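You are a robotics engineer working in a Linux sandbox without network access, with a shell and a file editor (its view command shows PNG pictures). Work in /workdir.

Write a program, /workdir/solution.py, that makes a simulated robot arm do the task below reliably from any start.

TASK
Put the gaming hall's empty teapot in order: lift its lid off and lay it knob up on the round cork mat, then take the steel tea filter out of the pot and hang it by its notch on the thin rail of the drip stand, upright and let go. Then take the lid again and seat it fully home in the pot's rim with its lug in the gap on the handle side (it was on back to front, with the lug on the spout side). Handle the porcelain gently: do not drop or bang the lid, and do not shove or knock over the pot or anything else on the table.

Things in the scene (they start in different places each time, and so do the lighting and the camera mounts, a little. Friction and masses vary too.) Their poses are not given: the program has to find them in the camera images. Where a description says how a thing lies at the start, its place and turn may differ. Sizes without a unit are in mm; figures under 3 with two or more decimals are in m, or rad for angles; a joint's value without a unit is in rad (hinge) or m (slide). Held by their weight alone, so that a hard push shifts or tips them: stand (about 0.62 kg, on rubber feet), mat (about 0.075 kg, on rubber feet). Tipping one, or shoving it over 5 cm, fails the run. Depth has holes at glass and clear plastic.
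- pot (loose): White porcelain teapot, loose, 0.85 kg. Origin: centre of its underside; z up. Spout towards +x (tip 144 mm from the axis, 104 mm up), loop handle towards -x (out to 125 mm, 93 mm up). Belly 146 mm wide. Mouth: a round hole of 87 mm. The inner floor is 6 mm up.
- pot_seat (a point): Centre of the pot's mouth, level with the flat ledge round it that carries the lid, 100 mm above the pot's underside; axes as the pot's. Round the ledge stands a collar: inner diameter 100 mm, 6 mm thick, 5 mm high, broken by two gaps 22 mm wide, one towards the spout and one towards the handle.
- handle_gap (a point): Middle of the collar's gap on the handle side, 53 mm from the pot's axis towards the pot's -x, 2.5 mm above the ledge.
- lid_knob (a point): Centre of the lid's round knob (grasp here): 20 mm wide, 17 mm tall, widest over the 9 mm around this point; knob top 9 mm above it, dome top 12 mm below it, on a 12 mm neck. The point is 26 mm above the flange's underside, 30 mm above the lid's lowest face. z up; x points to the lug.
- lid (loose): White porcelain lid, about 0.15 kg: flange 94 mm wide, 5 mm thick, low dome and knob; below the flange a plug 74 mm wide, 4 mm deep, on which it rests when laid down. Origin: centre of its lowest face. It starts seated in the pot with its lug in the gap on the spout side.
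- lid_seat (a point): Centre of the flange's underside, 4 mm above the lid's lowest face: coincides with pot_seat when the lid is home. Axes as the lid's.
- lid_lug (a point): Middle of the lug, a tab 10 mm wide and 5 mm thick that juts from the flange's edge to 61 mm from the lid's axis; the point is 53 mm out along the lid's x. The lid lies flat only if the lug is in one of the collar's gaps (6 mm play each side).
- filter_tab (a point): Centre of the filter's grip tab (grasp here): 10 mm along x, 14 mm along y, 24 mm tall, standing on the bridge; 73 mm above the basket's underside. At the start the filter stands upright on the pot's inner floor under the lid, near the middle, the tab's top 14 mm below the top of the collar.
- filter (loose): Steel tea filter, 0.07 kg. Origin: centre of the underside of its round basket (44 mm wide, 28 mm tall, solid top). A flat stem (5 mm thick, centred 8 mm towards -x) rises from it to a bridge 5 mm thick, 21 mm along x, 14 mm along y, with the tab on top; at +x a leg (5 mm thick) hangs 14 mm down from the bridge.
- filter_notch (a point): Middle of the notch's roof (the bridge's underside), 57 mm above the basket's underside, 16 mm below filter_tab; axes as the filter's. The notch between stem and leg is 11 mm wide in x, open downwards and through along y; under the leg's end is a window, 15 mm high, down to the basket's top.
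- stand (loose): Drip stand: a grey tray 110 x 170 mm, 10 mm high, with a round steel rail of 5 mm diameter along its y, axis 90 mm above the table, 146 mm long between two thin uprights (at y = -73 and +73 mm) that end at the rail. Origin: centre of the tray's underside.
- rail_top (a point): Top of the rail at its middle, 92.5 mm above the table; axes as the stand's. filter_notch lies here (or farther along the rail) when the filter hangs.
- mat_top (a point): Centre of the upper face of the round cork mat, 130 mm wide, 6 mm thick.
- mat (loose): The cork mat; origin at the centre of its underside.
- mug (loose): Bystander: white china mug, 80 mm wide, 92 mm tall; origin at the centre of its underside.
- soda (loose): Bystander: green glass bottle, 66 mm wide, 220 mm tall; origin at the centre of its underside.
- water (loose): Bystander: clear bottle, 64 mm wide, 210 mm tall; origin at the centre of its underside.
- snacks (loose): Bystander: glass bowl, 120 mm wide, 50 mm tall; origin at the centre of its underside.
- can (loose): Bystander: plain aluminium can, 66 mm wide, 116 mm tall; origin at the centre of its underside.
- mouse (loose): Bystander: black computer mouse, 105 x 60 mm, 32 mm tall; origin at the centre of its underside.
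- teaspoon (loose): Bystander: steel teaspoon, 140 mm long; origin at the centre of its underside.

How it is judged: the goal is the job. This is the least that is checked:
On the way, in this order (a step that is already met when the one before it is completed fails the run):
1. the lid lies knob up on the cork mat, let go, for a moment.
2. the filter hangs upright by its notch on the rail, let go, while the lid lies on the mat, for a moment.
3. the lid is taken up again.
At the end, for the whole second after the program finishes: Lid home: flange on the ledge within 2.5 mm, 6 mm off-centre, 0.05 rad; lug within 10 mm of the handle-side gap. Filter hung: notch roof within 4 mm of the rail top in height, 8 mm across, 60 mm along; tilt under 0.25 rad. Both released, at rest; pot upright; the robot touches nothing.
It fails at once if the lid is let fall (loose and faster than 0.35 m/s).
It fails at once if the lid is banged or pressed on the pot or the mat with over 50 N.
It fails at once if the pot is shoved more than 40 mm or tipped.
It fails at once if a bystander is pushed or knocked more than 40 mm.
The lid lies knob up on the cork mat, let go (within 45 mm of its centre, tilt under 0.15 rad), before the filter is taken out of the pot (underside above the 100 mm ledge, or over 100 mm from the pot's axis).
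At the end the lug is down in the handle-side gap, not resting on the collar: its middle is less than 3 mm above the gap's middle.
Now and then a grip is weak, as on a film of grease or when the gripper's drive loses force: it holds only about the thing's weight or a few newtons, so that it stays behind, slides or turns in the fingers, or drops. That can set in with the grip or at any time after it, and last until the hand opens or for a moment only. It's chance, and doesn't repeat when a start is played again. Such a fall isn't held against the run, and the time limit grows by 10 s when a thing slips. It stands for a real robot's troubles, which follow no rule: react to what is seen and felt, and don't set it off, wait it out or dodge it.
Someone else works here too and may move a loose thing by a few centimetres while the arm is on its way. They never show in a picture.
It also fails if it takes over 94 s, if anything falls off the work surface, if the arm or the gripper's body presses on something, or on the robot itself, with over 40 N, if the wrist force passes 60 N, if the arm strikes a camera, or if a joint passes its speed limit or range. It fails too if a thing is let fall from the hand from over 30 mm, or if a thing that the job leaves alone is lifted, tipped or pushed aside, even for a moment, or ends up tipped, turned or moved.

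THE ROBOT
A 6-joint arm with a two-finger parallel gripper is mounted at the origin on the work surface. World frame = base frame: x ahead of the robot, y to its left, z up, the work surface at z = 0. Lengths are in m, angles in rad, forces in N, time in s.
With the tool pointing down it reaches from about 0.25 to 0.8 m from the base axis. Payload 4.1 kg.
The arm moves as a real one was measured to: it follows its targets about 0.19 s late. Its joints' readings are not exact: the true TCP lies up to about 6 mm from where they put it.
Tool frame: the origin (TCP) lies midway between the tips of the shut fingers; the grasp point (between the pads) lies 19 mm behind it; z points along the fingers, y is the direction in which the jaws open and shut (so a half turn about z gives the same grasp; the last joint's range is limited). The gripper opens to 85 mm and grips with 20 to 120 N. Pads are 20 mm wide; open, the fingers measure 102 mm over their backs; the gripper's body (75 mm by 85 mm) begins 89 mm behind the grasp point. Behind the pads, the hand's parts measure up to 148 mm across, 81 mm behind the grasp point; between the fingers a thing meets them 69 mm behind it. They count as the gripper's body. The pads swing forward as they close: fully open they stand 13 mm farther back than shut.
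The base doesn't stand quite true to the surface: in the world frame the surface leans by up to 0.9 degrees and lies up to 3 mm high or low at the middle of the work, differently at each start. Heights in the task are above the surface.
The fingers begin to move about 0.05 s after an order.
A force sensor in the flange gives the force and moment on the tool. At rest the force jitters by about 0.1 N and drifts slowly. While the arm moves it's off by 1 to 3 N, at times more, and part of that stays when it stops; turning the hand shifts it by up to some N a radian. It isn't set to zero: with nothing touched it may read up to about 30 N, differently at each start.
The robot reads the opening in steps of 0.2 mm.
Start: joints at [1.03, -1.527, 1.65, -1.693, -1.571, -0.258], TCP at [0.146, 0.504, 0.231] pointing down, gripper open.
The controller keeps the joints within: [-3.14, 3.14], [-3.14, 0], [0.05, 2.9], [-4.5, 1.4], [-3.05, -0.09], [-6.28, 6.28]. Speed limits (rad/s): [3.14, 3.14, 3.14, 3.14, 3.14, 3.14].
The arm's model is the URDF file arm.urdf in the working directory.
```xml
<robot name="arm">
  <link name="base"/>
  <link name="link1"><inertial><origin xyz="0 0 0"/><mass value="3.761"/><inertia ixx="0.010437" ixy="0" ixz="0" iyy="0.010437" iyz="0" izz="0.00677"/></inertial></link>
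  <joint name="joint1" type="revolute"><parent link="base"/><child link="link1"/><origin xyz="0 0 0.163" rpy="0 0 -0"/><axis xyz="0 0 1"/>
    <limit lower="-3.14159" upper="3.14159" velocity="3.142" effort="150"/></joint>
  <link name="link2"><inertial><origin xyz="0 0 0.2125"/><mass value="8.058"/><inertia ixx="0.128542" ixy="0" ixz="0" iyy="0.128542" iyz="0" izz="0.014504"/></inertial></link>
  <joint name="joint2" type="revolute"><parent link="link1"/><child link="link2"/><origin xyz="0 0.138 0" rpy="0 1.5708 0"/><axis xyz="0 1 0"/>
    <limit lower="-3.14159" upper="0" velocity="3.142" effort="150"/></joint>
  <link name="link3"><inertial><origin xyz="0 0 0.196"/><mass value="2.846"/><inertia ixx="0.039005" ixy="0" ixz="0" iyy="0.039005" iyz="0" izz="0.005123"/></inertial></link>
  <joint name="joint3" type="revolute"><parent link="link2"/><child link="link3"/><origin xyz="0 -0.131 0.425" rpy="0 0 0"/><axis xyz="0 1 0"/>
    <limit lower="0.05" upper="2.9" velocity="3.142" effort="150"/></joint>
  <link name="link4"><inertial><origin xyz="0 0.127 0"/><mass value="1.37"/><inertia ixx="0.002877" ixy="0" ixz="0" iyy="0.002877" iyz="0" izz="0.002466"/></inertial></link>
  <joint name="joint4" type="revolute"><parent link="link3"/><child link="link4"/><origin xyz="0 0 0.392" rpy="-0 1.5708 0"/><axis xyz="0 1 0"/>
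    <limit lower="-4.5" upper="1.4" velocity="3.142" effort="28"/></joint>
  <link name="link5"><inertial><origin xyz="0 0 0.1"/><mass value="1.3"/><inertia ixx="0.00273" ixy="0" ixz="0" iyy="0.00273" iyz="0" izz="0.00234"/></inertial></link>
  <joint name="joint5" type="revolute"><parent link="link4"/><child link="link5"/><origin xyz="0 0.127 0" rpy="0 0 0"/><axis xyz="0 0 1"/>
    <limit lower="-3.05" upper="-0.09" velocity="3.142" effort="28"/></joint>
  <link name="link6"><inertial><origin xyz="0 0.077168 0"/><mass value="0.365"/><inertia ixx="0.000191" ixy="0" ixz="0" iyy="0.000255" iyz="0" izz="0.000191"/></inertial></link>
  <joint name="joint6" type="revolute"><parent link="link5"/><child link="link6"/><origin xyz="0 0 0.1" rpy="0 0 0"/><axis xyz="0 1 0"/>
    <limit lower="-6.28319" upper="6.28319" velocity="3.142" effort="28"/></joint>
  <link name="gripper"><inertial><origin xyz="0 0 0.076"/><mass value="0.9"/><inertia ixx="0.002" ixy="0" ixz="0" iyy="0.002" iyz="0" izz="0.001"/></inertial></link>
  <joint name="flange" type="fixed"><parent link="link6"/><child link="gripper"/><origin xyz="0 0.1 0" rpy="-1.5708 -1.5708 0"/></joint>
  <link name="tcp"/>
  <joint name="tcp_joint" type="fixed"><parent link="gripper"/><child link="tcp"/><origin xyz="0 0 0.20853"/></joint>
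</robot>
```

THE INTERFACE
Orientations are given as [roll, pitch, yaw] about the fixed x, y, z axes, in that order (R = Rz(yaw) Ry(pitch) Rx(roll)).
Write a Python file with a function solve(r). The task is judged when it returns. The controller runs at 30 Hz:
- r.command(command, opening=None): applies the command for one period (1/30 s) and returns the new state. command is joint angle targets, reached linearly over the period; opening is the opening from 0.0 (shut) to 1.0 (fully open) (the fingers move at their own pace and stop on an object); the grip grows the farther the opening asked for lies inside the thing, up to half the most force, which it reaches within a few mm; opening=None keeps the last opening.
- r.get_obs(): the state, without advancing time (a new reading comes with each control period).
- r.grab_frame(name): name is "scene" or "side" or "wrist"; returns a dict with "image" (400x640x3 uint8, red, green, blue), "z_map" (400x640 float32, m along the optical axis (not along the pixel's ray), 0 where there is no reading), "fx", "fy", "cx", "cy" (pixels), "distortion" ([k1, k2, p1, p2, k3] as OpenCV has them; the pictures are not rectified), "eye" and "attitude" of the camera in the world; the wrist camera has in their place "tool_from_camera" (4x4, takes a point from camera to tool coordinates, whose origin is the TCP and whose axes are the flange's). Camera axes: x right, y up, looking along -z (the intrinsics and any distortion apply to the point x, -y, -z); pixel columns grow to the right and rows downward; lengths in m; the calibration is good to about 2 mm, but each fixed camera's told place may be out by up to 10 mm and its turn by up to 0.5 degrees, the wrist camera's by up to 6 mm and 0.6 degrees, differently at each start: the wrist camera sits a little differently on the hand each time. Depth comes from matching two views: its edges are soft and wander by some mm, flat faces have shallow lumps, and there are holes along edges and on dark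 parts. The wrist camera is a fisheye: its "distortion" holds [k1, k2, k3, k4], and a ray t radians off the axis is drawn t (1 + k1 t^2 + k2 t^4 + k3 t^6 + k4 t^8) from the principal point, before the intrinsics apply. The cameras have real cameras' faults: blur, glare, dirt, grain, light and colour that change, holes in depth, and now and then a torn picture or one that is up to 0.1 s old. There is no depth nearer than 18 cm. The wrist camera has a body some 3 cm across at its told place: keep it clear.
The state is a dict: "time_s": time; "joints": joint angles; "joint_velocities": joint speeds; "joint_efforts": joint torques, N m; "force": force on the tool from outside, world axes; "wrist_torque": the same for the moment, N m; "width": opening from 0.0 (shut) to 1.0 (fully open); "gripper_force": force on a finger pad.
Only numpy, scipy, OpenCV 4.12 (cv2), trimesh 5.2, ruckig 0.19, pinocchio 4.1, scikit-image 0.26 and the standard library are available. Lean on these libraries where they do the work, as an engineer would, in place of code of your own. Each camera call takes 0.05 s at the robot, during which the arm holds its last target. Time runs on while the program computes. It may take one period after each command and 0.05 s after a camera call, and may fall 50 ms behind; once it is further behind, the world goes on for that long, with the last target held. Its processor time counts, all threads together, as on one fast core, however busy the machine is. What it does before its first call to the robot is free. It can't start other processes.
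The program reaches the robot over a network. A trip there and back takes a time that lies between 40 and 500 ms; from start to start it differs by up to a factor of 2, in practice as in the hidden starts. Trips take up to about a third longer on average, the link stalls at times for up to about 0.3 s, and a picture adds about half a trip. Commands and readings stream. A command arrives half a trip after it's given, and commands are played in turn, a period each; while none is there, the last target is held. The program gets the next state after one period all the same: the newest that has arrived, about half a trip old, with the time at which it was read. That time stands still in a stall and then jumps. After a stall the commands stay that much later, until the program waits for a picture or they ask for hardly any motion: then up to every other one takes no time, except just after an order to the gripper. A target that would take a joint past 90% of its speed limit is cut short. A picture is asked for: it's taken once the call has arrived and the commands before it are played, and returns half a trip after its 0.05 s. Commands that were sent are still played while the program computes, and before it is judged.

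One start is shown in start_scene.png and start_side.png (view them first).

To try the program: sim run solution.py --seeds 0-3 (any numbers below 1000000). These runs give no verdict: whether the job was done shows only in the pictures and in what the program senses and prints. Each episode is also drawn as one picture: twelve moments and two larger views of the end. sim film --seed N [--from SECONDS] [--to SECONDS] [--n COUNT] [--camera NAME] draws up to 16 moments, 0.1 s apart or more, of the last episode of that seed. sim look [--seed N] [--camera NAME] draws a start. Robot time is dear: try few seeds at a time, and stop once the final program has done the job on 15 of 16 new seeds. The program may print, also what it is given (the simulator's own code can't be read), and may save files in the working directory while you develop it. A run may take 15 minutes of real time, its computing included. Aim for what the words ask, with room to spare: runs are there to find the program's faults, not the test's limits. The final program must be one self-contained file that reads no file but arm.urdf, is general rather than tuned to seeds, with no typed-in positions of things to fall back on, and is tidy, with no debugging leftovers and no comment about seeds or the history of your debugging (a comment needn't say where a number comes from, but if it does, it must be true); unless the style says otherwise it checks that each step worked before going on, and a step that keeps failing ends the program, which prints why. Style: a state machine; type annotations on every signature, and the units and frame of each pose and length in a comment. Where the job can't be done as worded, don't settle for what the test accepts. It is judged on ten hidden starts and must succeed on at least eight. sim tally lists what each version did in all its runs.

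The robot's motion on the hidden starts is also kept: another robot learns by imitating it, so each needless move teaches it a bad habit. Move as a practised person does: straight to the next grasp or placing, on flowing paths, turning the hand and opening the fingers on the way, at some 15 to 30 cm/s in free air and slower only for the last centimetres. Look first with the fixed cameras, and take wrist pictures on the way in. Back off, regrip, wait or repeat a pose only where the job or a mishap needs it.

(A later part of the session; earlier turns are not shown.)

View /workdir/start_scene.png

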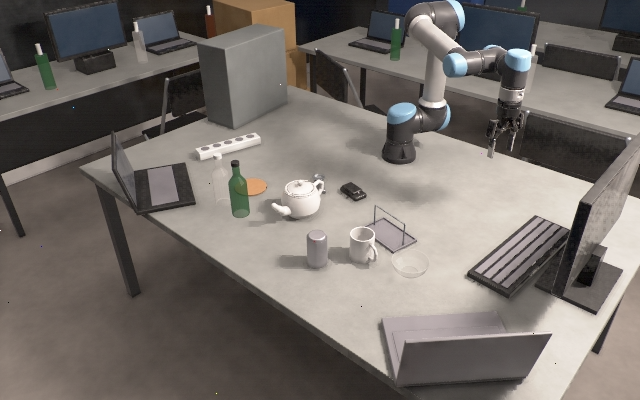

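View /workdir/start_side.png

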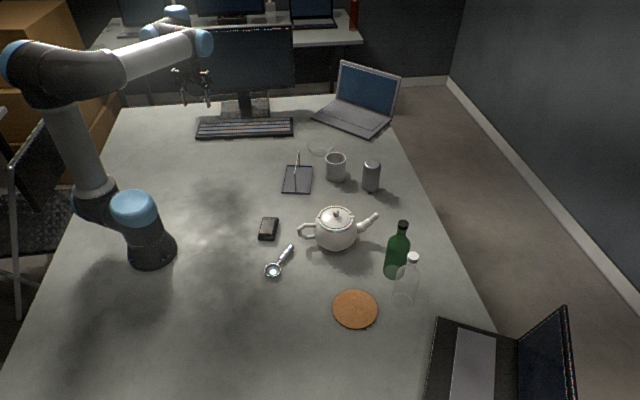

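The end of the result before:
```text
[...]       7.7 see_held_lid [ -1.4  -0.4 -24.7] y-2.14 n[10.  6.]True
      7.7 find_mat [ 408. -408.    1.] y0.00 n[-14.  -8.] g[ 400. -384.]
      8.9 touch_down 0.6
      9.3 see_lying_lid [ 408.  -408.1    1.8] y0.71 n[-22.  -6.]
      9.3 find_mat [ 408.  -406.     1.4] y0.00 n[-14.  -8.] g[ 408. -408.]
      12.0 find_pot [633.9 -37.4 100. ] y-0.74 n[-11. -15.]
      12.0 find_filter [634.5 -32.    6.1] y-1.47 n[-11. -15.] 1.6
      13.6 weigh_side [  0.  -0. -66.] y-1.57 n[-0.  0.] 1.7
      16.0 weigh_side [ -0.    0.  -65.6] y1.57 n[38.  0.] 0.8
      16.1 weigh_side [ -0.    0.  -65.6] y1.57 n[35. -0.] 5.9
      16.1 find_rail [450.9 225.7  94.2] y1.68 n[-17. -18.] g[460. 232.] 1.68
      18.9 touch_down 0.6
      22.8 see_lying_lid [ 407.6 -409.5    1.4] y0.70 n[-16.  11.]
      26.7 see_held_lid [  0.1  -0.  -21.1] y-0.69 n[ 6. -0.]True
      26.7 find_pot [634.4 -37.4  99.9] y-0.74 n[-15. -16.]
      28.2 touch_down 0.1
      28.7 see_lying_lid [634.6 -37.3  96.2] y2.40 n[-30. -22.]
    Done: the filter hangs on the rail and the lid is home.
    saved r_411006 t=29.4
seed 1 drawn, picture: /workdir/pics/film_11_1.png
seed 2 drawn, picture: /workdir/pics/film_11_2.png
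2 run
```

View /workdir/pics/film_11_2.png

```bash
cd /workdir; cat > v7.py <<'E'
exec(open('load.py').read())
import sys
ims=[]
for t in sys.argv[1:]:
  d,V=load('data/r_%s.pkl'%t);a=[];b=[]
  print([round(v.t,1) for v in V])
  for i in [4,5,6,7,8]:
    c=np.s_[165:275,260:370]
    up=lambda x:cv2.resize(x,None,fx=3.5,fy=3.5,interpolation=cv2.INTER_NEAREST)
    a.append(up(bright(V[i],c)));b.append(up(lib.cm(zimg(V[i])[...,2]-V[i].hand[2],-.07 if i>4 else -.13,.02 if i>4 else -.04)[c]))
  ims+=a+b
grid(ims,5)
E
python v7.py 428235 411006
```

View /workdir/m.png

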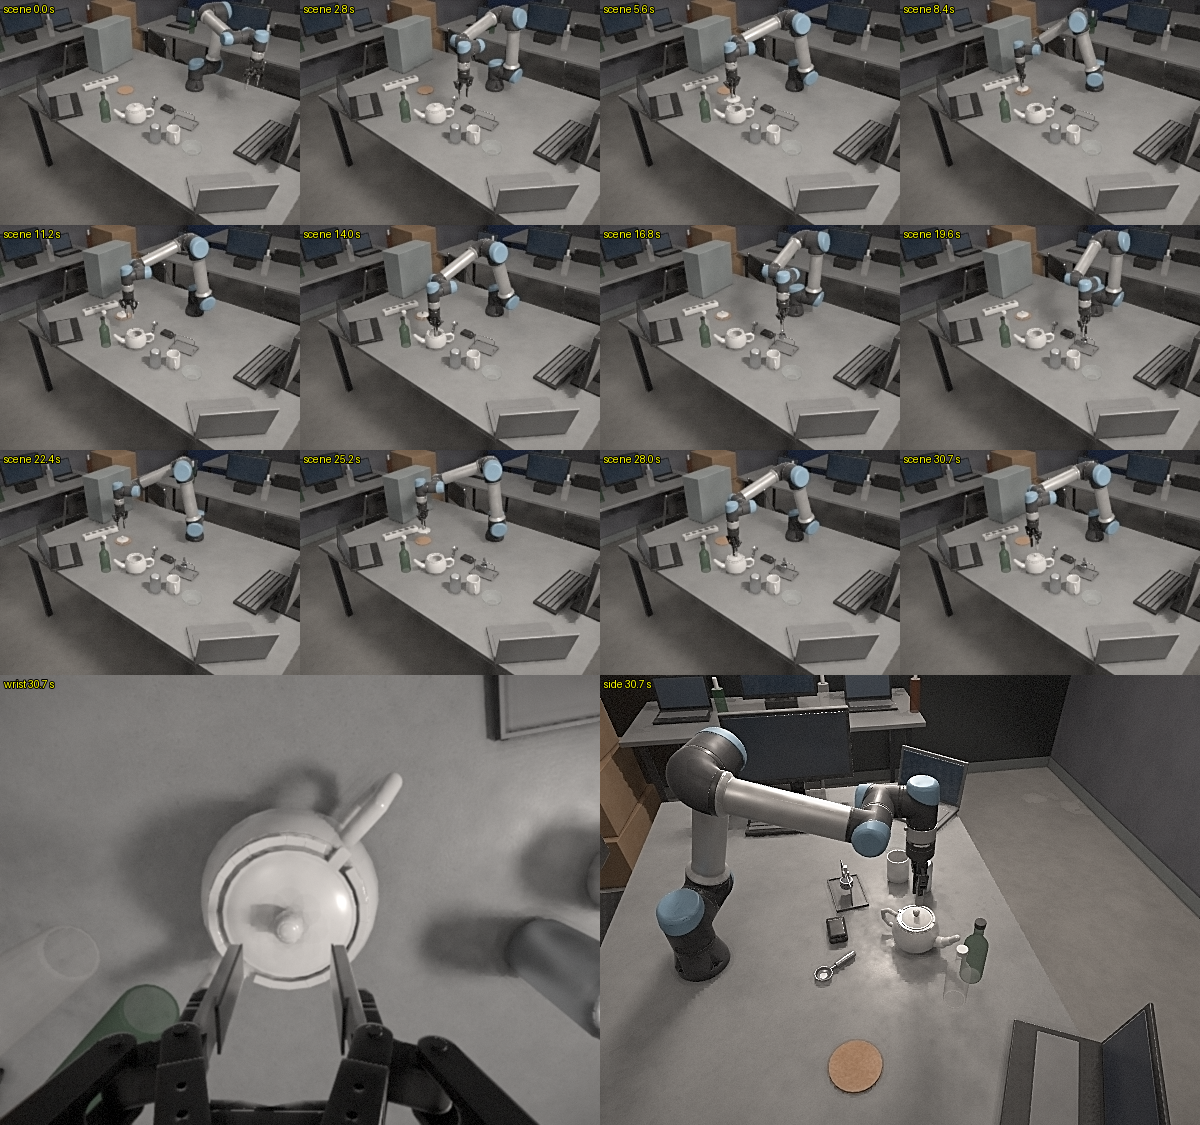

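```text
[0.1, 3.6, 7.6, 9.2, 11.8, 13.2, 15.2, 18.0, 21.3, 25.2, 27.2]
[0.1, 3.7, 7.7, 9.3, 12.0, 13.6, 16.0, 16.1, 19.4, 22.8, 26.7, 28.7]
```

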